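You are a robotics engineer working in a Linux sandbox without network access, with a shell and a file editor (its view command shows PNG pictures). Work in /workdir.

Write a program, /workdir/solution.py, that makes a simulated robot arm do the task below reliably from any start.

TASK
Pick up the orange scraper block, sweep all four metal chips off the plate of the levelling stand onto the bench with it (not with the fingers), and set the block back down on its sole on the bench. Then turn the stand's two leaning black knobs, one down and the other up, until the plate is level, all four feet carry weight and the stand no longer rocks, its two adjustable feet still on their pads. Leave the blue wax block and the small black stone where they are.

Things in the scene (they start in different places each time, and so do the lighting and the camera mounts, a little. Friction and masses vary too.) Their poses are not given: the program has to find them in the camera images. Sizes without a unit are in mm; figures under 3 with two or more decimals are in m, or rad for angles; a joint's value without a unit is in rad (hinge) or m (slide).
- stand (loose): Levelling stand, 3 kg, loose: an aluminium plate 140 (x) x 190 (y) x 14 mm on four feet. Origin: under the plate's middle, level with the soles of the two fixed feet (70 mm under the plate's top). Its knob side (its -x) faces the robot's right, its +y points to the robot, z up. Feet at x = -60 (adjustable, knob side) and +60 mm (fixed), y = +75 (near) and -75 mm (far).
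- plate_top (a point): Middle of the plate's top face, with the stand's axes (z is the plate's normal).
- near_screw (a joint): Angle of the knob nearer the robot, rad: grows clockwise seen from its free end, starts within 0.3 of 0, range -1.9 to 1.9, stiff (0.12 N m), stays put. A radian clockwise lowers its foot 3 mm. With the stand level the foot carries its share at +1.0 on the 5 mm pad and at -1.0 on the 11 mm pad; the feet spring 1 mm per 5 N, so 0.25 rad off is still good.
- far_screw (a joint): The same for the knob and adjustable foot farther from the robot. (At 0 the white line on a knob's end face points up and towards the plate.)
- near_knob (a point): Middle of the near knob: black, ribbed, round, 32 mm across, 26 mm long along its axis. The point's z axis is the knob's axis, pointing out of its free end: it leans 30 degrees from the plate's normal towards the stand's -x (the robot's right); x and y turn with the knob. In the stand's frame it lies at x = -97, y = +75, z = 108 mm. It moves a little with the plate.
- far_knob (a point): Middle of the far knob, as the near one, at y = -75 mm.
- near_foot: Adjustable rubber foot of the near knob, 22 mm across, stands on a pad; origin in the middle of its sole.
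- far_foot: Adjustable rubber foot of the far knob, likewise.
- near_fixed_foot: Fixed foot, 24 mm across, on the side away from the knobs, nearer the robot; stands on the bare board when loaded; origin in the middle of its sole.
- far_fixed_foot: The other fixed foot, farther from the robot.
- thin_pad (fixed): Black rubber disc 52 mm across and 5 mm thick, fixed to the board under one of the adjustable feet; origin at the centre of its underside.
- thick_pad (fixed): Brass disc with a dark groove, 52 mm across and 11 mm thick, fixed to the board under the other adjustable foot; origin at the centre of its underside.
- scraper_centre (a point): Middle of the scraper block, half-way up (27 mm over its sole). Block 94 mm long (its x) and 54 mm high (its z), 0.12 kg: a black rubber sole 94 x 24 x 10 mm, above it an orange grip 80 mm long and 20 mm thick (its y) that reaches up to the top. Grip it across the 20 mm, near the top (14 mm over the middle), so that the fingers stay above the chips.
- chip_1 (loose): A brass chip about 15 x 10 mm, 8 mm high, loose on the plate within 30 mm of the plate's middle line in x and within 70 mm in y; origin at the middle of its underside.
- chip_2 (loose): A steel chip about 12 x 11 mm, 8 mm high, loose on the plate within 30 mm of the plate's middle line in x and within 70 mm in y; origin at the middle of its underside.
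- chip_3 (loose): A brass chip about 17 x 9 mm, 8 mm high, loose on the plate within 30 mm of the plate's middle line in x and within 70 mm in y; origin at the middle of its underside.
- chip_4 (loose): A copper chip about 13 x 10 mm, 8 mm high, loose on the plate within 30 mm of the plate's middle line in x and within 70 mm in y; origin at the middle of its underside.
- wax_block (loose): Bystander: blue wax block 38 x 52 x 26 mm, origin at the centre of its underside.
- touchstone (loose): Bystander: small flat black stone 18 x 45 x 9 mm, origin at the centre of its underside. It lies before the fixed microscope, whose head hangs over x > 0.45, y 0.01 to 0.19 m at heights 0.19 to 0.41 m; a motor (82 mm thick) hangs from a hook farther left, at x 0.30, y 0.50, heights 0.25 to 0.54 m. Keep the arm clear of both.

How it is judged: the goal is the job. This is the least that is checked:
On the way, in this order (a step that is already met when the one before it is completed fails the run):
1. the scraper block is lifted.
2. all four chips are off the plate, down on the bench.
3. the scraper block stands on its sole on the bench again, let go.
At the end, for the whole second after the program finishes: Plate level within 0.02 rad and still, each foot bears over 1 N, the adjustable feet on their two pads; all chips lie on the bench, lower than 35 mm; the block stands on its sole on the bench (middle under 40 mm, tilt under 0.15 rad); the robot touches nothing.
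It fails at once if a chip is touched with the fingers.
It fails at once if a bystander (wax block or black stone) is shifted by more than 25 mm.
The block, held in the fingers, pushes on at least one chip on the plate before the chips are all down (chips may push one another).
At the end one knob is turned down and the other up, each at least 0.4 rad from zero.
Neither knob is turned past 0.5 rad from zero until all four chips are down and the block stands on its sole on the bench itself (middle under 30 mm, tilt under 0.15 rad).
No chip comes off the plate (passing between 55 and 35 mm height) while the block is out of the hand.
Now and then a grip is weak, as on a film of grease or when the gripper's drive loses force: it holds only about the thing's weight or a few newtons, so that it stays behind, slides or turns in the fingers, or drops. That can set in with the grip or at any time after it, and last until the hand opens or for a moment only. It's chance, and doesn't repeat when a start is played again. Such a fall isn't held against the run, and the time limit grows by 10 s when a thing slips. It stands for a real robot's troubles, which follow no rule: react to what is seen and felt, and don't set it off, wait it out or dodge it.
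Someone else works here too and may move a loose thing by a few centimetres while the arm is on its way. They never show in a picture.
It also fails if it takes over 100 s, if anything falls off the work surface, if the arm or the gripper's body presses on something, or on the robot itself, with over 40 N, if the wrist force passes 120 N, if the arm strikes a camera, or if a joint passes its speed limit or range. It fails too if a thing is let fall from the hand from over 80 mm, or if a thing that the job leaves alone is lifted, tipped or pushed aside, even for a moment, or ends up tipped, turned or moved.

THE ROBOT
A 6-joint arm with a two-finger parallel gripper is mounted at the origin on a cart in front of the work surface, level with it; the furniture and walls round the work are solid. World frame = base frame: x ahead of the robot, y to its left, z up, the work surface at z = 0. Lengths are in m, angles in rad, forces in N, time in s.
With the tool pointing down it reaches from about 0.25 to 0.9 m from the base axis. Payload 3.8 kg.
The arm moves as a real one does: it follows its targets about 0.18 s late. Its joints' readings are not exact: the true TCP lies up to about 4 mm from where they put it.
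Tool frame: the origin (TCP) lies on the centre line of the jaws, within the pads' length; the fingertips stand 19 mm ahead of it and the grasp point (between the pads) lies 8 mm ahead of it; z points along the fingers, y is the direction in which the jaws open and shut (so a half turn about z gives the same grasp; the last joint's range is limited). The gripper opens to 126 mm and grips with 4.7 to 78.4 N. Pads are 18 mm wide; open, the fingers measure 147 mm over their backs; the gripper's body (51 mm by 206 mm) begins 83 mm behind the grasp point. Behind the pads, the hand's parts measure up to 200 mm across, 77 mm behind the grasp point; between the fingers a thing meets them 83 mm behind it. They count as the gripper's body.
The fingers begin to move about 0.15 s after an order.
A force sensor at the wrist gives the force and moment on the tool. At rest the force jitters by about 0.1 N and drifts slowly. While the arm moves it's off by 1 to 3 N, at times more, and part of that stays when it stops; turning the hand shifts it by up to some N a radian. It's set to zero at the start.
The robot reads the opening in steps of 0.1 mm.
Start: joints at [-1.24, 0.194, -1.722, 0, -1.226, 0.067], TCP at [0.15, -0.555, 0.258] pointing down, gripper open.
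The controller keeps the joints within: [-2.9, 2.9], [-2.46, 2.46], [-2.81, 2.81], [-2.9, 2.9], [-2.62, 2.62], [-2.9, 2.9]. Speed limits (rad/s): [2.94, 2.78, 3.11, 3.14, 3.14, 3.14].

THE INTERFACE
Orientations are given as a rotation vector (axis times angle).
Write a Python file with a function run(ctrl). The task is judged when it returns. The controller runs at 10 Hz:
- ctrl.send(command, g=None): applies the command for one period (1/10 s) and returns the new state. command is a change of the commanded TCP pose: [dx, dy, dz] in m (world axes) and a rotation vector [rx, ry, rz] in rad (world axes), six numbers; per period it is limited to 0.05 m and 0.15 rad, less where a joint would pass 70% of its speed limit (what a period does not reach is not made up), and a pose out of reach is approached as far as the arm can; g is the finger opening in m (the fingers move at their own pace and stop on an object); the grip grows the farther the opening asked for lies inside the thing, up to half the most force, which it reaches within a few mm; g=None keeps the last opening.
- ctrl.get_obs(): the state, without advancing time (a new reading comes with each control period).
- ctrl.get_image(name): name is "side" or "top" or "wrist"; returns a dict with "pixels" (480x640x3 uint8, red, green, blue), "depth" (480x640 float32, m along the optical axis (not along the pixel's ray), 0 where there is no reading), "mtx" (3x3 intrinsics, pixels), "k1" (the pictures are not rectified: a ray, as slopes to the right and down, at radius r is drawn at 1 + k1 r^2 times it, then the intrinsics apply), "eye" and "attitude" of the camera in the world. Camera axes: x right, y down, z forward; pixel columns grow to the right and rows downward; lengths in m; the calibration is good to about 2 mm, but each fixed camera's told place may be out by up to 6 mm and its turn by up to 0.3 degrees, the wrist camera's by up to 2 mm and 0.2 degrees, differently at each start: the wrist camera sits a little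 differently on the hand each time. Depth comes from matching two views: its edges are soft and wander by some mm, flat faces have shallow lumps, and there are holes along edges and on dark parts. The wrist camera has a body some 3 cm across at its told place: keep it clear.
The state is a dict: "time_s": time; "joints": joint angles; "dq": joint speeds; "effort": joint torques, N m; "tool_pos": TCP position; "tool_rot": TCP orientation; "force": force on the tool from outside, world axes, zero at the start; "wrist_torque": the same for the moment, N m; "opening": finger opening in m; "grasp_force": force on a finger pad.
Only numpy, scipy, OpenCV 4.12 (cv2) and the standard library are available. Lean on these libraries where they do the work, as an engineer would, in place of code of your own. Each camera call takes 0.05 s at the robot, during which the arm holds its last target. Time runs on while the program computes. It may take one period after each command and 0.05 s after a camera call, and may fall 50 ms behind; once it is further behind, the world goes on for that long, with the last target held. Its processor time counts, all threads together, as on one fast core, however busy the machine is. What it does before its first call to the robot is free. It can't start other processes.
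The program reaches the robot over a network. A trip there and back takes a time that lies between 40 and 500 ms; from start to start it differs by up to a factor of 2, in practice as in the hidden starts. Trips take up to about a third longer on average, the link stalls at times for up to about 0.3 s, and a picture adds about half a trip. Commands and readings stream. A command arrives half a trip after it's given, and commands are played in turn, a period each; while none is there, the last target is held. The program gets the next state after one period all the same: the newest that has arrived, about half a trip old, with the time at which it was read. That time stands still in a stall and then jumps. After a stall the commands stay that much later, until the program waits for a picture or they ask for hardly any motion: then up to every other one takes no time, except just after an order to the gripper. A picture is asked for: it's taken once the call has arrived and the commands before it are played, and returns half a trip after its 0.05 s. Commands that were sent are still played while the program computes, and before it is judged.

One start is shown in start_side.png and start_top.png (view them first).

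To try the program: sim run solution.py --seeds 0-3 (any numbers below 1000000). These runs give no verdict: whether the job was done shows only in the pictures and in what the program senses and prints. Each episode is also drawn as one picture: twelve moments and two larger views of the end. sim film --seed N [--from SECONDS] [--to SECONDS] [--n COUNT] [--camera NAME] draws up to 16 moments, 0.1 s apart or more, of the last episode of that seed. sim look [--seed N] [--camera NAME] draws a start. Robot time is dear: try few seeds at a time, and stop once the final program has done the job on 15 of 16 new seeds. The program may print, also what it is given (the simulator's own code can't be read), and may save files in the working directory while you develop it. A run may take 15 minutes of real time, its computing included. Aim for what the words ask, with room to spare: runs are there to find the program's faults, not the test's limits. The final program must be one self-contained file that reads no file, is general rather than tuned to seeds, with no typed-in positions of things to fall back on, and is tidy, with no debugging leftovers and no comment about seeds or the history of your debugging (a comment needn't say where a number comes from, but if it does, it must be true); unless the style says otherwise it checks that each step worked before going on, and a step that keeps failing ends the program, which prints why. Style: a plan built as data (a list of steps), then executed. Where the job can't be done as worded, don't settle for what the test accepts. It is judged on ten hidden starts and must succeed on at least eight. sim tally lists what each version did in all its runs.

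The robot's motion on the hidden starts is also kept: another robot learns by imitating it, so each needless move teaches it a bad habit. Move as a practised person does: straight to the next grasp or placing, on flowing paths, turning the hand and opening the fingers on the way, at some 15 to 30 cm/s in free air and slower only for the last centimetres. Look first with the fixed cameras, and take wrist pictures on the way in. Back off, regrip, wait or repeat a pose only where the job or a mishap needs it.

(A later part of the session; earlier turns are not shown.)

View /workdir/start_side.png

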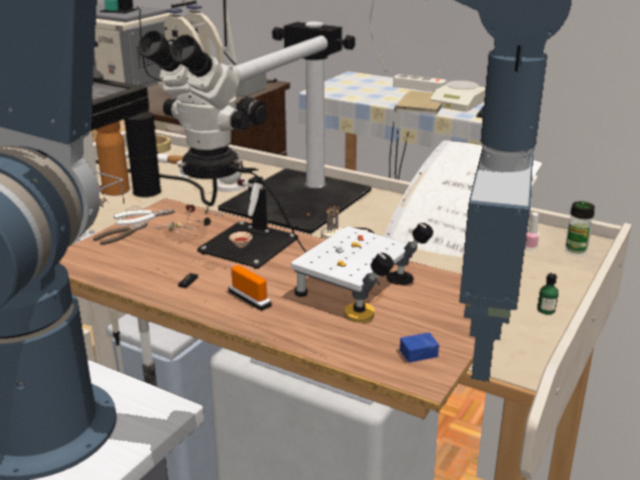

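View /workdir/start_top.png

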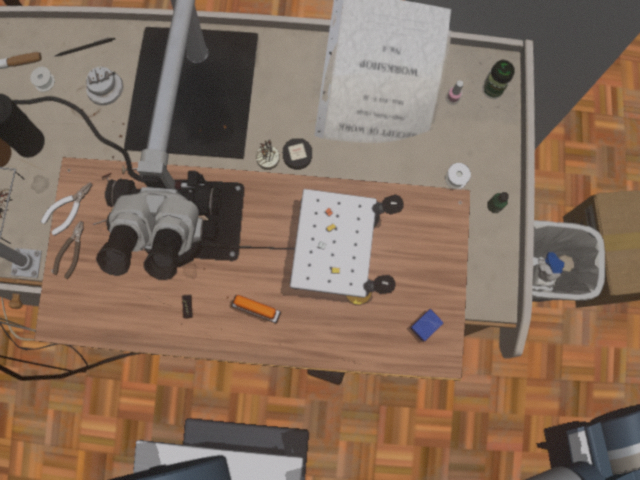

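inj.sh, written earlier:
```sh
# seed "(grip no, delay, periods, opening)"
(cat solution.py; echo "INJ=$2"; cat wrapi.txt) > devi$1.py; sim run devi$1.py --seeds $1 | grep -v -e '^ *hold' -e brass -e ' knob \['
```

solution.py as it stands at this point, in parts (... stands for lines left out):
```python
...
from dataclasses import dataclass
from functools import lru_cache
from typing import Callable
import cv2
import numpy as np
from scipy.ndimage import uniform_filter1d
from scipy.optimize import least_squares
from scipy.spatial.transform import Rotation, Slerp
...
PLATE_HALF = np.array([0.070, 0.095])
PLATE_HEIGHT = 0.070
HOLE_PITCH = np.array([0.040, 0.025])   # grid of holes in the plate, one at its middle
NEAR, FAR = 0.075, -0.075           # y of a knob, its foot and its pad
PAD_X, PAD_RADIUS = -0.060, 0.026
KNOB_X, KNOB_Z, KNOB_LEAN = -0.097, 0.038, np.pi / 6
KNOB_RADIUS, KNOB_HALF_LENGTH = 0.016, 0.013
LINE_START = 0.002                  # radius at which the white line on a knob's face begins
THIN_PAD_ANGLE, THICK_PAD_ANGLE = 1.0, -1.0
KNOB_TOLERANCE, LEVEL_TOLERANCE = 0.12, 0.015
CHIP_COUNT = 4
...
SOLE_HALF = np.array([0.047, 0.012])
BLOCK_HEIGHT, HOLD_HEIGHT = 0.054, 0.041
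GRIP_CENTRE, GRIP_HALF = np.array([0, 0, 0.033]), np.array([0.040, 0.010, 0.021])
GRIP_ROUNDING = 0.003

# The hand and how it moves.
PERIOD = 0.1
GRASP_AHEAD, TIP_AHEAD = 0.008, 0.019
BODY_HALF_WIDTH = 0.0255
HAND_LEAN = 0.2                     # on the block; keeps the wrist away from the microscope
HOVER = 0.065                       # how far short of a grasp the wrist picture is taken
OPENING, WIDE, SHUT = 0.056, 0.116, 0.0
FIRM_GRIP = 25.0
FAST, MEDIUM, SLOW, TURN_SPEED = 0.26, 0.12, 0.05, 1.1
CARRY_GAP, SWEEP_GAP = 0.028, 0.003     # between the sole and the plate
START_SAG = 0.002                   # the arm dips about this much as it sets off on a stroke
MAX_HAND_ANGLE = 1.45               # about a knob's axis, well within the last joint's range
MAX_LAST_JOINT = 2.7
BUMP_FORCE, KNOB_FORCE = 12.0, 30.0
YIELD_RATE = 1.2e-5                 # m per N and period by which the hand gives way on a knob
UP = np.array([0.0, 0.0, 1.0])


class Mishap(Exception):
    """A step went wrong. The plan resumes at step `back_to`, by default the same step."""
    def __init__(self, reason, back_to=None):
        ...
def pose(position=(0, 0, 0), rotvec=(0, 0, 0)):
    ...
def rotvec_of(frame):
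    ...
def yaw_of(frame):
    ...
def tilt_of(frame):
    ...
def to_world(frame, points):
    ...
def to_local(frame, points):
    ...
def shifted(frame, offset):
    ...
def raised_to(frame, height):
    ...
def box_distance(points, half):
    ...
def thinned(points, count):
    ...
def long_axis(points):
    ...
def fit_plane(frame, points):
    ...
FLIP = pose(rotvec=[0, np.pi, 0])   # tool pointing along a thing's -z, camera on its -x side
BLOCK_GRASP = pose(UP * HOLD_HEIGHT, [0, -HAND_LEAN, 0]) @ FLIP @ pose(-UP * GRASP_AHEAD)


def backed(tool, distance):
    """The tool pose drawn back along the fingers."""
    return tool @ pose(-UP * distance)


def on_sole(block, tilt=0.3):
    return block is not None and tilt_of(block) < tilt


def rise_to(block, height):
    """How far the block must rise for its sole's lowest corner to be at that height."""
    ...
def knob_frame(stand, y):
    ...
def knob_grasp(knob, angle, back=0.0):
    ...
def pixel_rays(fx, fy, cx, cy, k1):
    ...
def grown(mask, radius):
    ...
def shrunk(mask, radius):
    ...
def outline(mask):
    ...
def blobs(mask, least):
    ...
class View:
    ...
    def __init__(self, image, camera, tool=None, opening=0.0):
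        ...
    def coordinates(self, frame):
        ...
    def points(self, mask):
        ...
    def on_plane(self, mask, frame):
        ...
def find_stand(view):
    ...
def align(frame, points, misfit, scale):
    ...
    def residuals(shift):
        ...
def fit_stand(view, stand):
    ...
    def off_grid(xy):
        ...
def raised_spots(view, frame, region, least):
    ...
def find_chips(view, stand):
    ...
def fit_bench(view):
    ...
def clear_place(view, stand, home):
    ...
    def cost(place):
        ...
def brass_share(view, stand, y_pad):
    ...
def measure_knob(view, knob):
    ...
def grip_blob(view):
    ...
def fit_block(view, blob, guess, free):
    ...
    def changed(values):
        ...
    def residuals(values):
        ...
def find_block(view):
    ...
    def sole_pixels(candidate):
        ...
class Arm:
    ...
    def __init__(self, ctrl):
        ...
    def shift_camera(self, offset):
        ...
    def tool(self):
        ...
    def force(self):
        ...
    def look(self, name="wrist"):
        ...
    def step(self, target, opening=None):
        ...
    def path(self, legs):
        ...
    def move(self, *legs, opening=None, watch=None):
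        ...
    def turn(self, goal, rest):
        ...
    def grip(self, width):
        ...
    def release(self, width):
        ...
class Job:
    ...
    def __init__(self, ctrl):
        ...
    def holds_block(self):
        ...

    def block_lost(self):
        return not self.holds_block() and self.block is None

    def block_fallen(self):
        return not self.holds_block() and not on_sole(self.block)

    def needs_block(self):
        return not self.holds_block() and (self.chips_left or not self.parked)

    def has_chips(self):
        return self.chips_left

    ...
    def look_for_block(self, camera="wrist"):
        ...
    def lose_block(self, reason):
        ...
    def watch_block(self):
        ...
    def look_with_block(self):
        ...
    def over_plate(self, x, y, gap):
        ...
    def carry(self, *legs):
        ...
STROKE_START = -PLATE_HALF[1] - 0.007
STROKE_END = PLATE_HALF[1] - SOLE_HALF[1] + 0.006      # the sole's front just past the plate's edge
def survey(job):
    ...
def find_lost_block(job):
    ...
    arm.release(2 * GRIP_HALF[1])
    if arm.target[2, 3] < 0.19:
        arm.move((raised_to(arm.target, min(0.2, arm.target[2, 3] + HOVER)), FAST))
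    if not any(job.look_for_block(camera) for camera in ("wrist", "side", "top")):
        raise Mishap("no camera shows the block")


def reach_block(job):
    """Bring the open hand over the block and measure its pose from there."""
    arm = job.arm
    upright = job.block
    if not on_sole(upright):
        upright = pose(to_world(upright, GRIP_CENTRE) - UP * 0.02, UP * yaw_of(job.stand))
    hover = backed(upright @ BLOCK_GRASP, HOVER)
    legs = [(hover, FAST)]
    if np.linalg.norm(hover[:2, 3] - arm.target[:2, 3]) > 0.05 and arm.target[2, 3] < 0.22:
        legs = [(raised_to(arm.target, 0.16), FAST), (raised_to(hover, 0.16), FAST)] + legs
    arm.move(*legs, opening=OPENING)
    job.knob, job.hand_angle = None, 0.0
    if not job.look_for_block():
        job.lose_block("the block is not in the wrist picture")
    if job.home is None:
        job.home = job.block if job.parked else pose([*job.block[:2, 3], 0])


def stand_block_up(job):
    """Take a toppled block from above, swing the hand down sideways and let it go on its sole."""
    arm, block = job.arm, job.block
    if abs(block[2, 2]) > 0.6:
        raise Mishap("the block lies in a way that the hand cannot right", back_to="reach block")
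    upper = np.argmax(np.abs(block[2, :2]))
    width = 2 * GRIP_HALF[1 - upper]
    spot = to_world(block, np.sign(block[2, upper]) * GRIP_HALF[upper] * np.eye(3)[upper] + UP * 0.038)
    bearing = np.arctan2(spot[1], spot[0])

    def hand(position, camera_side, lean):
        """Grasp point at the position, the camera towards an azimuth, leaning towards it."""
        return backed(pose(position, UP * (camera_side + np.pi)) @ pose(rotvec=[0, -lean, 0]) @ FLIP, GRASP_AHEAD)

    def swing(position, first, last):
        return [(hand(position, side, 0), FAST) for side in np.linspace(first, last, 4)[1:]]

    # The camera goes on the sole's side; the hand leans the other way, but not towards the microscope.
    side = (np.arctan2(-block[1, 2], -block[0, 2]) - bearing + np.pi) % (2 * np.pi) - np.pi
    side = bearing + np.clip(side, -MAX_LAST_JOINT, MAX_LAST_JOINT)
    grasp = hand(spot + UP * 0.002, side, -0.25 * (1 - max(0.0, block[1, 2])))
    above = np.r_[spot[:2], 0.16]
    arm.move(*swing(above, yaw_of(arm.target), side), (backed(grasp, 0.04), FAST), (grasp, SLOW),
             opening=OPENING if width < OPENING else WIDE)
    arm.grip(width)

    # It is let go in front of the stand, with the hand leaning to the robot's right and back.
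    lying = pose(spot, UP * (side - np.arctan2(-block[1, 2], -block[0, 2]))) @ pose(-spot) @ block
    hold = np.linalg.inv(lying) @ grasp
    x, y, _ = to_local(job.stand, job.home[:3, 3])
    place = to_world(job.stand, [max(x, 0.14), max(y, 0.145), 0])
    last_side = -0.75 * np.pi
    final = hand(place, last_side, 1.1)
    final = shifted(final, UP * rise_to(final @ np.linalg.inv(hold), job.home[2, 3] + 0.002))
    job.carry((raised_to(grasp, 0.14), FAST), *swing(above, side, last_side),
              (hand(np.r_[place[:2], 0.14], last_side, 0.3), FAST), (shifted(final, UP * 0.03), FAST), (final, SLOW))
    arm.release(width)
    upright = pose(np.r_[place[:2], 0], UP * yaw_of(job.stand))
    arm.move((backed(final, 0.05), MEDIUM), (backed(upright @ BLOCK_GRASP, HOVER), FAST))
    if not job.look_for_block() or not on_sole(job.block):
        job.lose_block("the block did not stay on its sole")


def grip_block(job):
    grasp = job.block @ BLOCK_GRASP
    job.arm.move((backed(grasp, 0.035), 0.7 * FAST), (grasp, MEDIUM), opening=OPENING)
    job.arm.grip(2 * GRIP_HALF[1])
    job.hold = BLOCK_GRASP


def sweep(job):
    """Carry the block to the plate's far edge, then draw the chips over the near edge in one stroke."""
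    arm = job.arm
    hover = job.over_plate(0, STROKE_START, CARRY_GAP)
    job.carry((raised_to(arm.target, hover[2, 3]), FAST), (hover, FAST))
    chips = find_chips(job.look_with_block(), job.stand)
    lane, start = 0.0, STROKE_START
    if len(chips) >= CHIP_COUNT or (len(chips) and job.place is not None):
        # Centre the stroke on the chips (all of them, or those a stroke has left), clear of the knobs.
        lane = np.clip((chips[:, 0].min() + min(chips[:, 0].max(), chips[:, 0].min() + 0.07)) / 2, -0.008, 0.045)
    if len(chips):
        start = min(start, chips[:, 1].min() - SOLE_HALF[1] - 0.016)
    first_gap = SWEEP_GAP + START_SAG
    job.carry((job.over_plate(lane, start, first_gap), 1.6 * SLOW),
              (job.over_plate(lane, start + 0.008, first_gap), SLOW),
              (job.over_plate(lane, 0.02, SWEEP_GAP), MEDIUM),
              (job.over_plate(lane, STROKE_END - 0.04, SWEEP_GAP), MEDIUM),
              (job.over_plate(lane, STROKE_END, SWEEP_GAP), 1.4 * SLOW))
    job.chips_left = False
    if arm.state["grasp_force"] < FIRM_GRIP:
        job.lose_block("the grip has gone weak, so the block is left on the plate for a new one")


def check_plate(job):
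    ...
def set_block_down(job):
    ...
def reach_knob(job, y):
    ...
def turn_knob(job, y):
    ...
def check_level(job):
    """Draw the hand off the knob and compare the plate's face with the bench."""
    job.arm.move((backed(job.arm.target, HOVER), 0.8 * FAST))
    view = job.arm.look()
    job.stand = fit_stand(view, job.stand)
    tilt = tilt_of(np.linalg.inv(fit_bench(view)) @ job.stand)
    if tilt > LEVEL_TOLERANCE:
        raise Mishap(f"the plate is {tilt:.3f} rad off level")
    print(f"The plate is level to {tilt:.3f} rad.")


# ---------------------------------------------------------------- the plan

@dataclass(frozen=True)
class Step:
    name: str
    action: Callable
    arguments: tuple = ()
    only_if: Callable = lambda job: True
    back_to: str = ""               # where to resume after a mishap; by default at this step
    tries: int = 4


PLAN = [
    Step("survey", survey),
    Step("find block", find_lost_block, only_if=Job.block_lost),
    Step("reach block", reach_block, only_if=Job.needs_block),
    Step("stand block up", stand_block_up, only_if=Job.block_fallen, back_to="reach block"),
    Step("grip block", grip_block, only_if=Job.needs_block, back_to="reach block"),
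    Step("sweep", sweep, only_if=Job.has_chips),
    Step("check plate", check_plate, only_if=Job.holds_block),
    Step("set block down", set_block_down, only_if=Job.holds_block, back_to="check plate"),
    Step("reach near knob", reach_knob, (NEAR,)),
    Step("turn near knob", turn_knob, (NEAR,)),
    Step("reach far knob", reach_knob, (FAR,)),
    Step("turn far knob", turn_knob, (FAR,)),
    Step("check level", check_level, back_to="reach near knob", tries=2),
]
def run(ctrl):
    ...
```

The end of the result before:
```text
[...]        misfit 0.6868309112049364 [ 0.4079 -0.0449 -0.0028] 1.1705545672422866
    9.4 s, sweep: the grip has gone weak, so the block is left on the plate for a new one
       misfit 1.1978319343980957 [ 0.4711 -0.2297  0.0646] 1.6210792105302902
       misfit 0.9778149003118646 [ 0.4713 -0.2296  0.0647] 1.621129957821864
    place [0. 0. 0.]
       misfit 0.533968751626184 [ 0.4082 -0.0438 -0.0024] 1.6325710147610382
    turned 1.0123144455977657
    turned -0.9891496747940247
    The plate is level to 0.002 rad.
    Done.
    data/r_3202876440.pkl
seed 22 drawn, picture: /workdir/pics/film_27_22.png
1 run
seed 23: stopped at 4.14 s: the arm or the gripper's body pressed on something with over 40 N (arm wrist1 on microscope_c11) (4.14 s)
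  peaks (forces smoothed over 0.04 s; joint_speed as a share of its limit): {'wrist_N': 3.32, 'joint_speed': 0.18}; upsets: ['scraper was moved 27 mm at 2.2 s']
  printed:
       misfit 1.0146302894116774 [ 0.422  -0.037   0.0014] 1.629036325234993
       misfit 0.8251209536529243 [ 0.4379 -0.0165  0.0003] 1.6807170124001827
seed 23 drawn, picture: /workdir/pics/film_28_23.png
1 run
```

```bash
cd /workdir; sim film --seed 23 --from 3.0 --to 4.2 --n 4 --camera top
```

View /workdir/pics/film_28_23.png

View /workdir/pics/film_26_21.png

```text
picture: /workdir/pics/part_0_23.png
```

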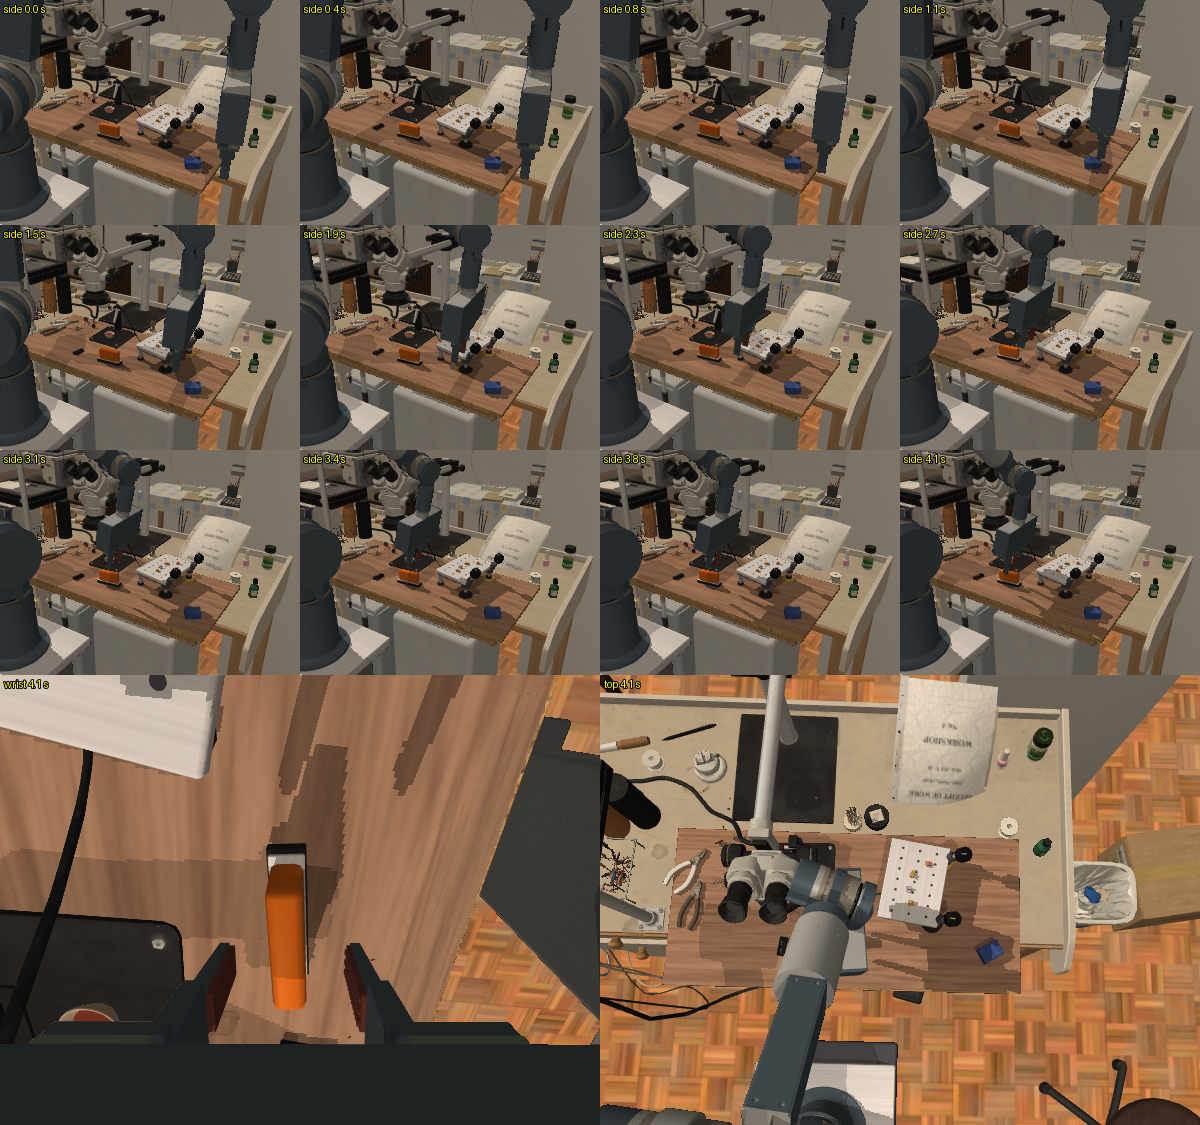

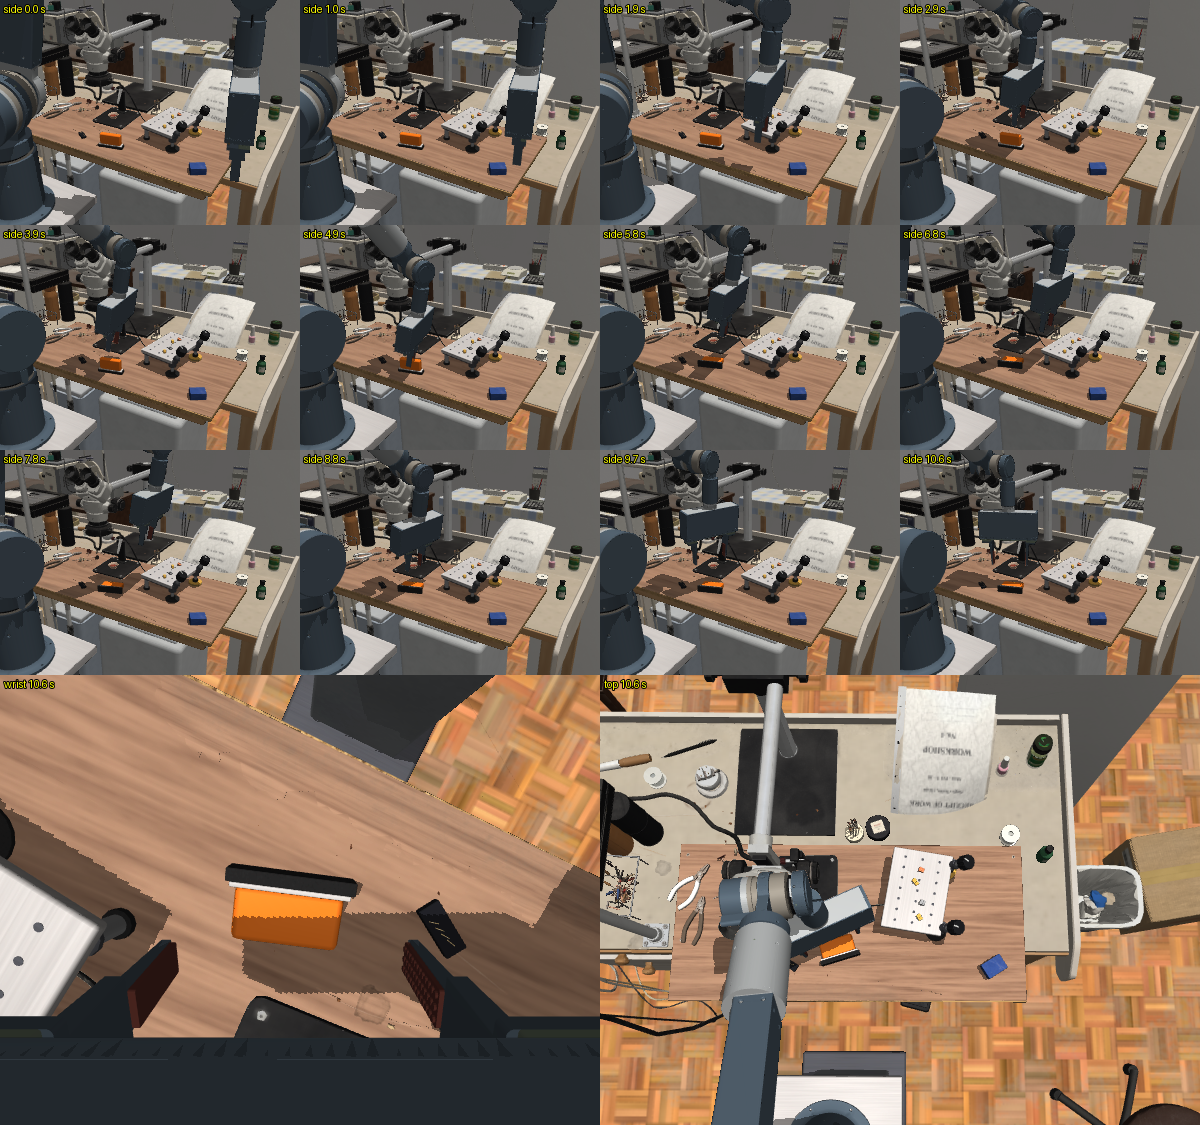

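```bash
cd /workdir; cat > k2.py <<'E'
from solution import *
import pickle,glob
np.set_printoptions(precision=3,suppress=True,linewidth=200)
def frames(q,p):
    A=pose([0,0,p[0]],[0,0,q[0]])@pose([p[6],0,0],[0,q[1],0])@pose([0,p[4],p[1]],[0,-q[2],0])@pose([p[5],0,p[2]],[0,0,q[3]])
    B=A@pose([0,p[7],0],[0,-q[4],0]);return A,B@pose([p[8],0,p[3]],[0,0,q[5]+np.pi])
S=[o for f in glob.glob('data/r_29*.pkl')[:3] for c,g,o in pickle.load(open(f,'rb'))[1][::6]]
r=least_squares(lambda p:np.concatenate([frames(o['joints'],p)[1][:3,3]-o['tool_pos'] for o in S]),[.3,.4,.4,.3,0,0,0,0,0]);P=r.x
def ik(T,q):
    def e(q):
        F=frames(q,P)[1];return np.r_[F[:3,3]-T[:3,3],rotvec_of(F@np.linalg.inv(T))]
    return least_squares(e,q).x
def V(im):return View(im,pose(im['eye'],im['attitude']))
if __name__=='__main__':
  print(P,abs(r.fun).max())
  o=np.zeros((600,1800,3),'u1')
  for f in glob.glob('data/e_*.pkl'):
    for tag,n,im,ob in pickle.load(open(f,'rb'))[0]:
        if tag=='scr' and n!='wrist':
            v=V(im);m=shrunk(v.valid,1);A=frames(ob['joints'],P)[0];q=to_local(A,v.points(m));c=im['pixels'][m][:,::-1];k=(abs(q)<.29).all(1)
            for j,(a,b) in enumerate([(1,2),(0,2),(1,0)]):
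                o[(300-q[k,b]*1e3).astype(int),(300+600*j+q[k,a]*1e3).astype(int)]=np.maximum(c[k],60)
  o=cv2.dilate(o,np.ones((2,2)));o[::100]=90;o[:,::100]=90;cv2.imwrite('a.png',o)
E
python k2.py
```

View /workdir/a.png

```text
[ 0.31   0.46   0.516  0.329  0.015  0.    -0.    -0.054 -0.   ] 1.2697620732637915e-10
```

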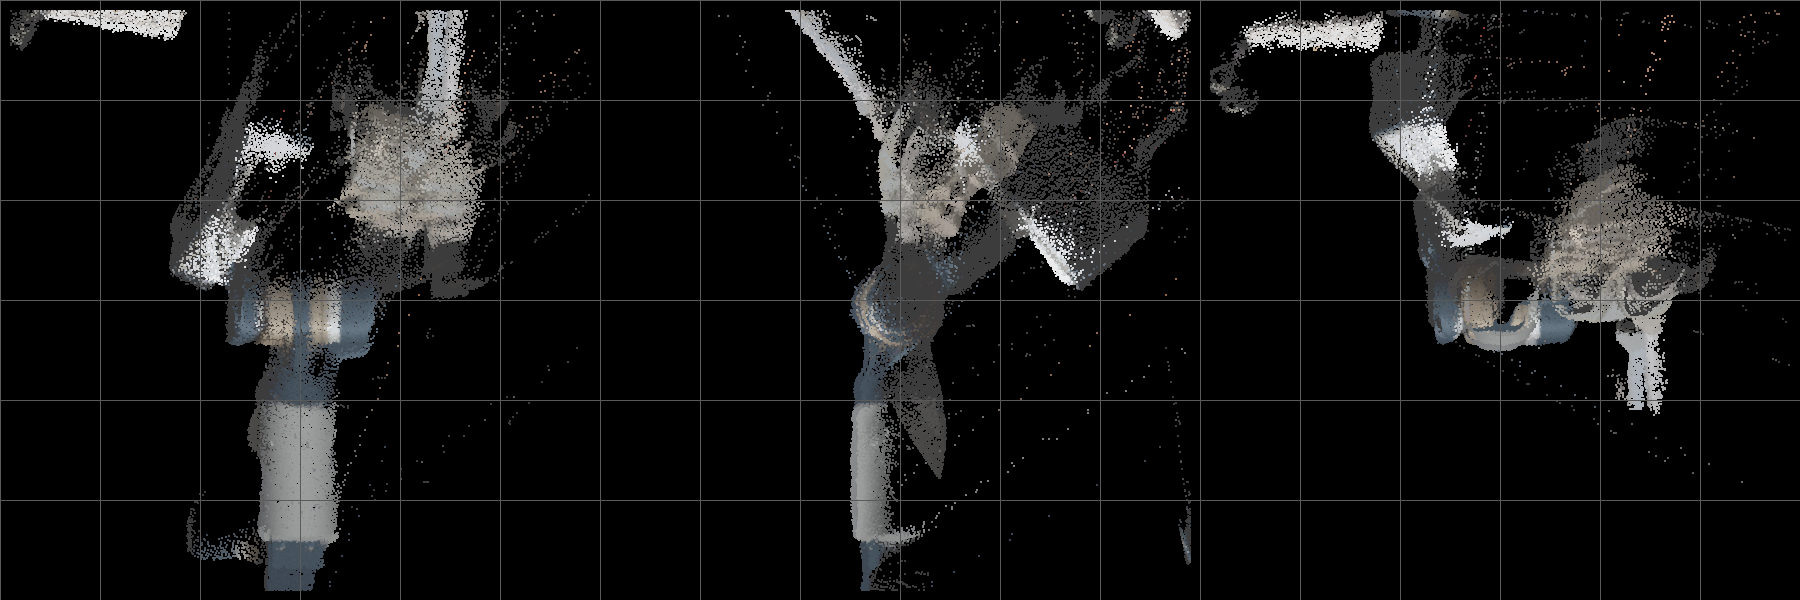

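```bash
cd /workdir; cat > k3.py <<'E'
from k2 import *
from scipy.spatial import cKDTree
C=[]
for f in sorted(glob.glob('data/g_*.pkl')):
    d=pickle.load(open(f,'rb'))
    for n in('top','side'):
        v=V(d[n]);z=d[n]['depth'];e=cv2.morphologyEx(z,cv2.MORPH_GRADIENT,np.ones((3,3)))<.02;q=v.points(e);C.append(q[(q[:,0]>.38)&(q[:,0]<.75)&(q[:,1]>-.03)&(q[:,1]<.25)&(q[:,2]>.15)&(q[:,2]<.6)])
C=np.vstack(C);C=C[cKDTree(C).query_ball_point(C,.006,return_length=True)>15][::4]
def clr(q):
    A,T=frames(q,P);a=to_local(A,C);t=to_local(T,C)
    h=box_distance(np.c_[np.hypot(a[:,0],a[:,2]),a[:,1]],[.047,.078]).min()
    fa=box_distance(np.c_[np.hypot(a[:,0],a[:,1]),a[:,2]+.25],[.047,.25]).min()
    b=box_distance(t-[0,0,-.135],[.0255,.103,.06]).min();cam=np.linalg.norm(t-[.082,0,-.16],axis=1).min()-.02
    return np.array([h,fa,b,cam])*1e3
Q0=np.array([-.1,0,-2.2,0,-.9,1.3])
if __name__=='__main__':
  for x,y,yaw in[(.438,-.0165,1.68),(.39,-.036,1.78),(.42,-.04,1.57),(.45,0,1.57),(.45,0,2.1),(.45,0,1.1),(.42,.01,2.1),(.42,.01,1.1)]:
    print(x,y,yaw)
    for l in(.2,.35,.45,.52):
        G=pose([x,y,0],[0,0,yaw])@pose(UP*HOLD_HEIGHT,[0,-l,0])@FLIP@pose(-UP*.008)
        qs=[ik(T,Q0) for T in(G,backed(G,.065),shifted(G,UP*.05),shifted(G,UP*.1))]
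        print('  ',l,np.min([clr(q) for q in qs],axis=0).round(),qs[0])
E
python k3.py
```

```text
0.438 -0.0165 1.68
   0.2 [-26.  10.  12. 117.] [-0.103  0.238 -2.148  0.27  -0.816  1.167]
   0.35 [ 15.  58.  34. 138.] [-0.211  0.293 -2.098  0.425 -0.91   0.96 ]
   0.45 [ 52.  87.  48. 152.] [-0.277  0.339 -2.063  0.506 -0.982  0.848]
   0.52 [ 76. 105.  57. 162.] [-0.319  0.376 -2.038  0.554 -1.035  0.781]
0.39 -0.036 1.78
   0.2 [ -5.  34.  20. 147.] [-0.157  0.172 -2.234  0.255 -0.825  1.022]
   0.35 [ 41.  78.  41. 165.] [-0.267  0.243 -2.17   0.389 -0.932  0.829]
   0.45 [ 67. 105.  54. 178.] [-0.331  0.299 -2.127  0.457 -1.009  0.728]
   0.52 [ 85. 123.  63. 186.] [-0.371  0.341 -2.096  0.495 -1.065  0.668]
0.42 -0.04 1.57
   0.2 [  2.  37.  44. 150.] [-0.165  0.203 -2.193  0.277 -0.798  1.207]
   0.35 [ 45.  85.  65. 171.] [-0.28   0.256 -2.147  0.439 -0.887  0.987]
   0.45 [ 81. 114.  78. 185.] [-0.35   0.303 -2.115  0.524 -0.957  0.866]
   0.52 [101. 133.  85. 194.] [-0.395  0.339 -2.091  0.573 -1.008  0.793]
0.45 0 1.57
   0.2 [-39.  -5.   5. 102.] [-0.067  0.241 -2.142  0.282 -0.791  1.302]
   0.35 [  1.  43.  28. 124.] [-0.18   0.285 -2.107  0.458 -0.869  1.073]
   0.45 [ 38.  77.  42. 139.] [-0.25   0.325 -2.08   0.552 -0.934  0.944]
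   0.52 [ 64.  93.  50. 149.] [-0.296  0.358 -2.061  0.608 -0.983  0.865]
0.45 0 2.1
   0.2 [-42. -14. -25.  78.] [-0.042  0.298 -2.073  0.216 -0.891  0.853]
   0.35 [ -6.  25. -17. 100.] [-0.125  0.374 -1.992  0.325 -1.019  0.711]
   0.45 [ 16.  49.  -1. 115.] [-0.172  0.431 -1.937  0.381 -1.106  0.64 ]
   0.52 [ 28.  62.  10. 124.] [-0.202  0.473 -1.899  0.414 -1.167  0.598]
0.45 0 1.1
   0.2 [-33.  -7.  24. 117.] [-0.055  0.186 -2.213  0.292 -0.682  1.764]
   0.35 [  4.  42.  46. 139.] [-0.178  0.191 -2.223  0.538 -0.696  1.452]
   0.45 [ 38.  76.  59. 154.] [-0.263  0.211 -2.226  0.69  -0.732  1.25 ]
   0.52 [ 67.  98.  66. 164.] [-0.323  0.232 -2.225  0.785 -0.769  1.118]
0.42 0.01 2.1
   0.2 [-46. -20. -25.  70.] [-0.023  0.244 -2.145  0.223 -0.871  0.864]
   0.35 [-20.  13. -22.  90.] [-0.112  0.322 -2.066  0.334 -0.994  0.712]
   0.45 [  6.  40. -11. 104.] [-0.163  0.381 -2.014  0.389 -1.08   0.635]
   0.52 [ 14.  55.  -6. 113.] [-0.196  0.424 -1.976  0.422 -1.14   0.59 ]
0.42 0.01 1.1
   0.2 [-33.  -5.  29. 132.] [-0.034  0.128 -2.283  0.295 -0.667  1.78 ]
   0.35 [ -6.  37.  50. 153.] [-0.166  0.133 -2.294  0.546 -0.681  1.452]
   0.45 [ 29.  71.  64. 167.] [-0.259  0.155 -2.296  0.701 -0.72   1.239]
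   0.52 [ 57.  96.  71. 177.] [-0.324  0.178 -2.296  0.797 -0.758  1.1  ]
```

```bash
cd /workdir; python - <<'E'
s=open('solution.py').read()
def rep(a,b):
    global s
    assert s.count(a)==1,a
    s=s.replace(a,b)
def between(a,b,new):
    global s
    i=s.index(a);j=s.index(b,i) if b else len(s);s=s[:i]+new+s[j:]
rep("HAND_LEAN = 0.2                     # on the block; keeps the wrist away from the microscope\nHOVER = 0.065 ",
"""HAND_LEAN = 0.48                    # to the right, on the block: keeps the wrist off the microscope
UPRIGHT_HAND_Y = -0.125             # left of this an upright hand's wrist would be at the microscope
HOVER = 0.070 """)
rep("backed(grasp, 0.035), 0.7 * FAST","backed(grasp, 0.045), 0.7 * FAST")
rep('''    def needs_block(self):''','''    def block_fallen_by_microscope(self):
        return self.block_fallen() and to_world(self.block, GRIP_CENTRE)[1] > UPRIGHT_HAND_Y

    def needs_block(self):''')
rep('''def on_sole(block''','''def hand_at(point, camera_side, lean):
    """Tool pose with its grasp point there and its camera towards an azimuth, leaning that way."""
    return backed(pose(point, UP * (camera_side + np.pi)) @ pose(rotvec=[0, -lean, 0]) @ FLIP, GRASP_AHEAD)


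def on_sole(block''')
between("def reach_block","def grip_block",'''def reach_block(job):
    """Bring the open hand over the block and measure its pose from there."""
    arm = job.arm
    if on_sole(job.block):
        hover = backed(job.block @ BLOCK_GRASP, HOVER)
    else:
        hover = backed(hand_at(to_world(job.block, GRIP_CENTRE), -np.pi / 2, HAND_LEAN), 1.5 * HOVER)
    legs = [(hover, FAST)]
    if np.linalg.norm(hover[:2, 3] - arm.target[:2, 3]) > 0.07 and arm.target[2, 3] < 0.22:
        legs = [(raised_to(arm.target, 0.16), FAST), (raised_to(hover, 0.16), FAST)] + legs
    arm.move(*legs, opening=OPENING)
    job.knob, job.hand_angle = None, 0.0
    if not job.look_for_block():
        job.lose_block("the block is not in the wrist picture")
    if job.home is None:
        job.home = job.block if job.parked else pose([*job.block[:2, 3], 0])


def fallen_grasp(block, height):
    """For a toppled block: the point of its upper face at a height over the sole, and the
    index of the block's level axis across that face."""
    if abs(block[2, 2]) > 0.6:
        raise Mishap("the block lies in a way that the hand cannot right")
    upper = np.argmax(np.abs(block[2, :2]))
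    point = np.sign(block[2, upper]) * GRIP_HALF[upper] * np.eye(3)[upper] + UP * height
    return to_world(block, point) + UP * 0.002, 1 - upper


def draw_block_clear(job):
    """Move a toppled block from beside the microscope to the free strip in front of the stand."""
    arm, block = job.arm, job.block
    spot, across = fallen_grasp(block, BLOCK_HEIGHT / 2)
    axis, width = max((block[:3, across], 2 * GRIP_HALF[across]), (block[:3, 2], BLOCK_HEIGHT),
                      key=lambda choice: abs(choice[0][0]))
    side = np.arctan2(axis[1], axis[0]) + np.pi / 2
    grasp = hand_at(spot, side % np.pi - np.pi, HAND_LEAN)
    arm.move((shifted(grasp, UP * 0.04), FAST), (grasp, SLOW), opening=WIDE)
    arm.grip(width)
    goal = to_world(job.stand, [0, PLATE_HALF[1] + 0.06, 0])
    goal = np.r_[min(goal[0], spot[0]), UPRIGHT_HAND_Y - 0.02, spot[2] + 0.002]
    down = hand_at(goal, -np.pi / 2, HAND_LEAN / 2)
    down[:3, :3] = hand_at(goal, -np.pi / 2, HAND_LEAN)[:3, :3]
    job.carry((shifted(grasp, UP * 0.025), MEDIUM), (shifted(down, UP * 0.025), FAST), (down, SLOW))
    arm.release(width)
    arm.move((shifted(down, UP * HOVER), FAST))
    if not job.look_for_block():
        job.lose_block("the block is not where it was laid")
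    if job.block_fallen_by_microscope():
        raise Mishap("the block still lies by the microscope")


def stand_block_up(job):
    """Take a toppled block from above, swing the hand down sideways and let it go on its sole."""
    arm, block = job.arm, job.block
    spot, across = fallen_grasp(block, 0.038)
    width, above = 2 * GRIP_HALF[across], np.r_[spot[:2], 0.16]

    def swing(first, last):
        return [(hand_at(above, side, 0), FAST) for side in np.linspace(first, last, 4)[1:]]

    # The camera goes on the sole's side; the hand leans the other way, but not towards the microscope.
    bearing, sole_side = np.arctan2(spot[1], spot[0]), np.arctan2(-block[1, 2], -block[0, 2])
    side = bearing + np.clip((sole_side - bearing + np.pi) % (2 * np.pi) - np.pi, -MAX_LAST_JOINT, MAX_LAST_JOINT)
    grasp = hand_at(spot, side, -0.25 * (1 - max(0.0, block[1, 2])))
    arm.move((raised_to(arm.target, above[2]), FAST), *swing(yaw_of(arm.target), side),
             (backed(grasp, 0.04), FAST), (grasp, SLOW), opening=OPENING if width < OPENING else WIDE)
    arm.grip(width)
    hold = np.linalg.inv(pose(spot, UP * (side - sole_side)) @ pose(-spot) @ block) @ grasp

    # It is let go beside the stand's front corner, the hand leaning to the robot's right and back.
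    x, y, _ = to_local(job.stand, job.home[:3, 3])
    place = to_world(job.stand, [np.clip(x, 0.11, 0.14), max(y, 0.145), 0])[:2]
    last_side = -0.75 * np.pi
    final = hand_at(np.r_[place, 0], last_side, 1.1)
    final = shifted(final, UP * rise_to(final @ np.linalg.inv(hold), job.home[2, 3] + 0.002))
    job.carry((raised_to(grasp, above[2]), FAST), *swing(side, last_side),
              (hand_at(np.r_[place, 0.14], last_side, 0.6), FAST), (shifted(final, UP * 0.03), FAST), (final, SLOW))
    arm.release(width)
    standing = pose(np.r_[place, 0], UP * (last_side + 1.5 * np.pi if across == 0 else last_side + np.pi))
    job.block = standing
    arm.move((backed(final, 0.05), MEDIUM), (backed(standing @ BLOCK_GRASP, HOVER), FAST))
    if not job.look_for_block() or not on_sole(job.block):
        job.lose_block("the block did not stay on its sole")


''')
rep('''    down = hand_at(goal, -np.pi / 2, HAND_LEAN / 2)
    down[:3, :3] = hand_at(goal, -np.pi / 2, HAND_LEAN)[:3, :3]
''','''    down = hand_at(goal, -np.pi / 2, HAND_LEAN)
''')
rep('''    standing = pose(np.r_[place, 0], UP * (last_side + 1.5 * np.pi if across == 0 else last_side + np.pi))
    job.block = standing
    arm.move((backed(final, 0.05), MEDIUM), (backed(standing @ BLOCK_GRASP, HOVER), FAST))
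''','''    hover = backed(hand_at(np.r_[place, HOLD_HEIGHT], -np.pi / 2, HAND_LEAN), HOVER)
    arm.move((shifted(final, UP * 0.05), MEDIUM), (hover, FAST))
''')
rep('''    Step("stand block up"''','''    Step("draw block clear", draw_block_clear, only_if=Job.block_fallen_by_microscope, back_to="reach block"),
    Step("stand block up"''')
open('solution.py','w').write(s)
E
cat > k4.py <<'E'
from k3 import *
import solution as so
class A(so.Arm):
    def __init__(s,T):
        s.target=T;s.q=ik(T,Q0);s.state=dict(force=np.zeros(3),opening=.08,grasp_force=39);s.log=[]
    def step(s,T,o=None):
        q=ik(T,s.q);t=to_local(T,ST);b=box_distance(t-[0,0,-.135],[.0255,.103,.06]).min();c=np.linalg.norm(t-[.082,0,-.16],axis=1).min()-.02
        s.log.append(np.r_[clr(q).min(),min(b,c)*1e3,to_world(T,[.082,0,-.16])[2]*1e3,-abs(q[5]),-abs(q[2]),-abs(q-s.q).max()*10]);s.q=q;s.target=T
    def grip(s,w):s.log_grip=s.target
    def release(s,w):pass
for sx,sy in((.54,-.17),(.575,-.215)):
 stand=pose([sx,sy,.07],UP*1.57)
 ST=to_world(stand,np.r_[np.mgrid[-.07:.07:8j,-.095:.095:11j,-.014:.008:3j].reshape(3,-1).T,[[x,y,z] for x in(-.11,-.085) for y in(-.09,-.06,.06,.09) for z in(.025,.052)]])
 for fn,pos in((draw_block_clear,[.43,-.01,.011]),(stand_block_up,[sx-.155,-.145,.011]),(stand_block_up,[sx,sy,.081])):
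  for d in(0,.7,1.57,2.4,3.14,-1.57) if fn is draw_block_clear or pos[2]>.05 else (0,1.57,3.14,-1.57):
    j=Job.__new__(Job);j.stand=stand;j.home=pose([.41,-.04,0]);j.hold=None
    j.block=pose(pos,UP*(d+np.pi/2))@pose(rotvec=[np.pi/2,0,0])@pose(-UP*.027)
    j.arm=A(backed(hand_at(pos,-np.pi/2,HAND_LEAN),.105));j.look_for_block=lambda:True
    try:fn(j)
    except Mishap:pass
    L=np.array(j.arm.log);print(fn.__name__,pos[2],d,'scope,stand,camz,j6,j3,dq',L.min(0).round(1),L.argmin(0),len(L))
E
python k4.py
```

```text
draw_block_clear 0.011 0 scope,stand,camz,j6,j3,dq [ 53.7  10.6 134.1  -0.9  -2.1  -0.5] [12 27 12  2 11 18] 33
draw_block_clear 0.011 0.7 scope,stand,camz,j6,j3,dq [ -1.5  10.6 134.1  -0.9  -2.1  -0.6] [16 32 16  0 32 23] 38
draw_block_clear 0.011 1.57 scope,stand,camz,j6,j3,dq [ 53.7  10.6 134.1  -0.9  -2.1  -0.5] [12 27 12  2 11 18] 33
draw_block_clear 0.011 2.4 scope,stand,camz,j6,j3,dq [ 50.1   7.4 134.1  -1.4  -2.3  -1.1] [ 8 16 16  8 11 21] 38
draw_block_clear 0.011 3.14 scope,stand,camz,j6,j3,dq [ 53.7  10.6 134.1  -0.9  -2.1  -0.5] [12 27 12  2 11 18] 33
draw_block_clear 0.011 -1.57 scope,stand,camz,j6,j3,dq [ 53.7  10.6 134.1  -0.9  -2.1  -0.5] [12 27 12  2 11 18] 33
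stand_block_up 0.011 0 scope,stand,camz,j6,j3,dq [ 7.8 11.4 47.5 -2.9 -2.4 -2.3] [30 25 61 30 52 51] 78
stand_block_up 0.011 1.57 scope,stand,camz,j6,j3,dq [35.5 28.  49.9 -2.  -2.4 -2.3] [11 19 50 33 41 40] 67
stand_block_up 0.011 3.14 scope,stand,camz,j6,j3,dq [55.5 29.1 47.5 -2.  -2.5 -2.3] [19 76 76 59 23 66] 93
stand_block_up 0.011 -1.57 scope,stand,camz,j6,j3,dq [65.4 19.1 47.5 -2.3 -2.4 -2.3] [ 66  45 104  45  95  94] 121
stand_block_up 0.081 0 scope,stand,camz,j6,j3,dq [63.1 29.1 47.5 -2.9 -2.4 -2.3] [33 57 57 27 48 47] 74
stand_block_up 0.081 0.7 scope,stand,camz,j6,j3,dq [55.4 29.8 49.3 -2.3 -2.4 -2.3] [17 45 45 21 36 35] 62
stand_block_up 0.081 1.57 scope,stand,camz,j6,j3,dq [61.4 30.  49.9 -2.1 -2.4 -2.3] [15 45 45 26 36 35] 62
stand_block_up 0.081 2.4 scope,stand,camz,j6,j3,dq [36.3 29.9 49.4 -2.1 -2.4 -2.3] [21 58 58 39 49 48] 75
stand_block_up 0.081 3.14 scope,stand,camz,j6,j3,dq [58.  29.1 47.5 -2.1 -2.4 -2.3] [28 72 72 53 63 62] 89
stand_block_up 0.081 -1.57 scope,stand,camz,j6,j3,dq [75.2 29.1 47.5 -2.1 -2.4 -2.3] [ 13 100 100  41  91  90] 117
draw_block_clear 0.011 0 scope,stand,camz,j6,j3,dq [ 53.7   8.9 134.1  -0.9  -2.1  -0.5] [12 27 12  2 11 18] 33
draw_block_clear 0.011 0.7 scope,stand,camz,j6,j3,dq [ -1.5   8.9 134.1  -0.9  -2.   -0.6] [16 32 16  0  0 22] 38
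draw_block_clear 0.011 1.57 scope,stand,camz,j6,j3,dq [ 53.7   8.9 134.1  -0.9  -2.1  -0.5] [12 27 12  2 11 18] 33
draw_block_clear 0.011 2.4 scope,stand,camz,j6,j3,dq [ 50.1   8.9 134.1  -1.4  -2.3  -1. ] [ 8 32 16  8 11 21] 38
draw_block_clear 0.011 3.14 scope,stand,camz,j6,j3,dq [ 53.7   8.9 134.1  -0.9  -2.1  -0.5] [12 27 12  2 11 18] 33
draw_block_clear 0.011 -1.57 scope,stand,camz,j6,j3,dq [ 53.7   8.9 134.1  -0.9  -2.1  -0.5] [12 27 12  2 11 18] 33
stand_block_up 0.011 0 scope,stand,camz,j6,j3,dq [ 1.7 19.1 47.5 -2.9 -2.3 -2.1] [30 30 61 30 51 51] 78
stand_block_up 0.011 1.57 scope,stand,camz,j6,j3,dq [22.4 28.  49.9 -2.  -2.3 -2. ] [19 19 50 32 40 40] 67
stand_block_up 0.011 3.14 scope,stand,camz,j6,j3,dq [46.9 48.7 47.5 -2.  -2.4 -2.1] [19 76 76 59 23 66] 93
stand_block_up 0.011 -1.57 scope,stand,camz,j6,j3,dq [64.7 19.5 47.5 -2.2 -2.3 -2.1] [ 66  45 104  45  95  94] 121
stand_block_up 0.081 0 scope,stand,camz,j6,j3,dq [104.4  45.3  47.5  -2.8  -2.3  -2. ] [41 27 58 27 48 48] 75
stand_block_up 0.081 0.7 scope,stand,camz,j6,j3,dq [99.3 49.3 49.3 -2.2 -2.3 -2. ] [21 46 46 21 36 36] 63
stand_block_up 0.081 1.57 scope,stand,camz,j6,j3,dq [99.1 49.4 49.9 -2.  -2.3 -2. ] [28 46 46 26 36 36] 63
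stand_block_up 0.081 2.4 scope,stand,camz,j6,j3,dq [88.4 49.3 49.4 -2.  -2.3 -2. ] [21 59 59 40 49 49] 76
stand_block_up 0.081 3.14 scope,stand,camz,j6,j3,dq [104.   45.3  47.5  -2.   -2.3  -2. ] [28 28 73 54 63 63] 90
stand_block_up 0.081 -1.57 scope,stand,camz,j6,j3,dq [113.4  48.7  47.5  -2.1  -2.3  -2. ] [ 84 101 101  41  91  91] 118
```

```bash
cd /workdir; python - <<'E'
s=open('solution.py').read()
def rep(a,b):
    global s
    assert s.count(a)==1,a
    s=s.replace(a,b)
rep("MAX_LAST_JOINT = 2.7\n","MAX_CAMERA_SIDE = 2.6               # azimuth from straight away from the base, likewise\n")
rep("-MAX_LAST_JOINT, MAX_LAST_JOINT","-MAX_CAMERA_SIDE, MAX_CAMERA_SIDE")
rep("down = hand_at(goal, -np.pi / 2, HAND_LEAN)","down = hand_at(goal, 0.25 - np.pi / 2, HAND_LEAN - 0.1)")
rep("grasp = hand_at(spot, side % np.pi - np.pi, HAND_LEAN)","grasp = hand_at(spot, side % np.pi - np.pi, HAND_LEAN)")
rep("0.25 - np.pi / 2, HAND_LEAN - 0.1)","0.25 - np.pi / 2, HAND_LEAN)")
rep("last_side, 0.6), FAST), (shifted(final, UP * 0.03), FAST)","last_side, 0.6), MEDIUM), (shifted(final, UP * 0.03), MEDIUM)")
open('solution.py','w').write(s)
E
python k4.py | head -10;  sh inj.sh 21 "(1,5,3,.028)"; sh inj.sh 23 "(2,4,30,.035)"
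```

```text
draw_block_clear 0.011 0 scope,stand,camz,j6,j3,dq [ 53.7   9.2 134.1  -0.9  -2.1  -0.6] [12 27 12  2 11 18] 33
draw_block_clear 0.011 0.7 scope,stand,camz,j6,j3,dq [ -1.5   9.2 134.1  -0.9  -2.   -0.7] [16 31 16  0  0 23] 37
draw_block_clear 0.011 1.57 scope,stand,camz,j6,j3,dq [ 53.7   9.2 134.1  -0.9  -2.1  -0.6] [12 27 12  2 11 18] 33
draw_block_clear 0.011 2.4 scope,stand,camz,j6,j3,dq [ 50.1   7.4 134.1  -1.4  -2.3  -0.9] [ 8 16 16  8 11 21] 41
draw_block_clear 0.011 3.14 scope,stand,camz,j6,j3,dq [ 53.7   9.2 134.1  -0.9  -2.1  -0.6] [12 27 12  2 11 18] 33
draw_block_clear 0.011 -1.57 scope,stand,camz,j6,j3,dq [ 53.7   9.2 134.1  -0.9  -2.1  -0.6] [12 27 12  2 11 18] 33
stand_block_up 0.011 0 scope,stand,camz,j6,j3,dq [ 0.2 15.2 47.5 -2.8 -2.4 -1.9] [30 27 64 30 54  7] 81
stand_block_up 0.011 1.57 scope,stand,camz,j6,j3,dq [35.5 28.  49.9 -2.1 -2.4 -1.9] [11 19 53 33 43 42] 70
stand_block_up 0.011 3.14 scope,stand,camz,j6,j3,dq [55.5 29.1 47.5 -2.  -2.5 -1.9] [19 81 81 60 23 70] 98
stand_block_up 0.011 -1.57 scope,stand,camz,j6,j3,dq [65.4 19.1 47.5 -2.3 -2.4 -1.9] [ 66  45 110  45 100  99] 127
seed 21: ran (34.05 s, 0.4 s of it while the program computed)
  peaks (forces smoothed over 0.04 s; joint_speed as a share of its limit): {'wrist_N': 61.61, 'joint_speed': 0.57}
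  printed:
       misfit 1.3838307456725762 [ 0.398  -0.0266  0.01  ] 1.7033911735218452
       misfit 0.6955698738343647 [ 0.3913 -0.0357 -0.0018] 1.7794332324029918
    5.8 s, sweep: the block slipped out of the fingers
       misfit 4.088274131216683 [ 0.4421 -0.0059 -0.0341] 1.600454527731364
       fallen [np.float64(1.0871966805058608), np.float64(1.0272178728587908), np.float64(5.238005450225549)] [[-0.2756  0.0462  0.9602  0.4098]
     [ 0.9613  0.0146  0.2752 -0.0132]
     [-0.0013  0.9988 -0.0484  0.0108]
     [ 0.      0.      0.      1.    ]]
       misfit 3.151915421223772 [ 0.4412 -0.0049 -0.0341] 1.901060781126514
       fallen [np.float64(3.0706029018080527), np.float64(1.5212178747254552), np.float64(3.449833058104944)] [[-0.163   0.0327  0.9861  0.4096]
     [ 0.9864  0.0249  0.1623 -0.009 ]
     [-0.0192  0.9992 -0.0363  0.0102]
     [ 0.      0.      0.      1.    ]]
    13.8 s, draw block clear: the fingers do not open
       misfit 3.901723730609974 [ 0.4291 -0.1406 -0.0343] 2.284932300075865
       fallen [np.float64(2.6931348075095225), np.float64(0.8377750081724565), np.float64(2.7406917571151435)] [[-0.2774  0.0579  0.959   0.3936]
     [ 0.9607  0.0188  0.2768 -0.1563]
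     [-0.002   0.9981 -0.0608  0.0112]
     [ 0.      0.      0.      1.    ]]
    19.4 s, stand block up: the hand bumped into something
    19.6 s, reach block: the hand bumped into something
       misfit 3.026806511951844 [ 0.4278 -0.1442 -0.034 ] 1.9097938349435772
       fallen [np.float64(3.02692892102992), np.float64(1.6317336310098345), np.float64(5.080764175151563)] [[-0.2314  0.054   0.9714  0.3954]
     [ 0.9727  0.0279  0.2302 -0.1513]
     [-0.0147  0.9981 -0.059   0.011 ]
     [ 0.      0.      0.      1.    ]]
    24.9 s, stand block up: the hand bumped into something
    25.2 s, reach block: the hand bumped into something
       misfit 2.9361888230434094 [ 0.4277 -0.1441 -0.0339] 1.9547098181580875
       fallen [np.float64(2.9231711542977767), np.float64(1.5069377318567219), np.float64(5.1355641780081625)] [[-0.2099  0.0473  0.9766  0.3949]
     [ 0.9777  0.02    0.2091 -0.1505]
     [-0.0096  0.9987 -0.0505  0.0108]
     [ 0.      0.      0.      1.    ]]
    30.3 s, stand block up: the fingers missed
    30.6 s, reach block: the hand bumped into something
       misfit 3.5671677344753414 [ 0.4218 -0.1848  0.0489] 3.1177372332011766
       fallen [np.float64(3.1501778847472965), np.float64(2.0106790116028863), np.float64(6.222544346412421)] [[-0.9994 -0.0121  0.0311  0.4214]
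     [ 0.0308  0.0292  0.9991 -0.2152]
     [-0.013   0.9995 -0.0289  0.0859]
     [ 0.      0.      0.      1.    ]]
    32.6 s, reach block: the block is not in the wrist picture
    Stopping: the step 'reach block' has failed 4 times.
    data/r_3495532439.pkl
seed 21 drawn, picture: /workdir/pics/film_29_21.png
1 run
seed 23: ran (28.98 s, 0.17 s of it while the program computed)
  peaks (forces smoothed over 0.04 s; joint_speed as a share of its limit): {'wrist_N': 9.13, 'joint_speed': 0.34}; upsets: ['scraper was moved 27 mm at 2.2 s']
  printed:
       misfit 1.0146302894116774 [ 0.422  -0.037   0.0014] 1.629036325234993
       misfit 0.729371560942995 [ 0.4382 -0.017   0.0004] 1.672869975816548
    place [0. 0. 0.]
       misfit 0.614582685188542 [ 0.4383 -0.015  -0.0002] 1.4177473549455315
    turned 0.07402961869165775
    18.4 s, turn near knob: the knob is at 0.07 rad, not 1.00
    turned 1.0057255150671367
    turned -0.9970893017400831
    The plate is level to 0.001 rad.
    Done.
    data/r_3548333544.pkl
seed 23 drawn, picture: /workdir/pics/film_30_23.png
1 run
```

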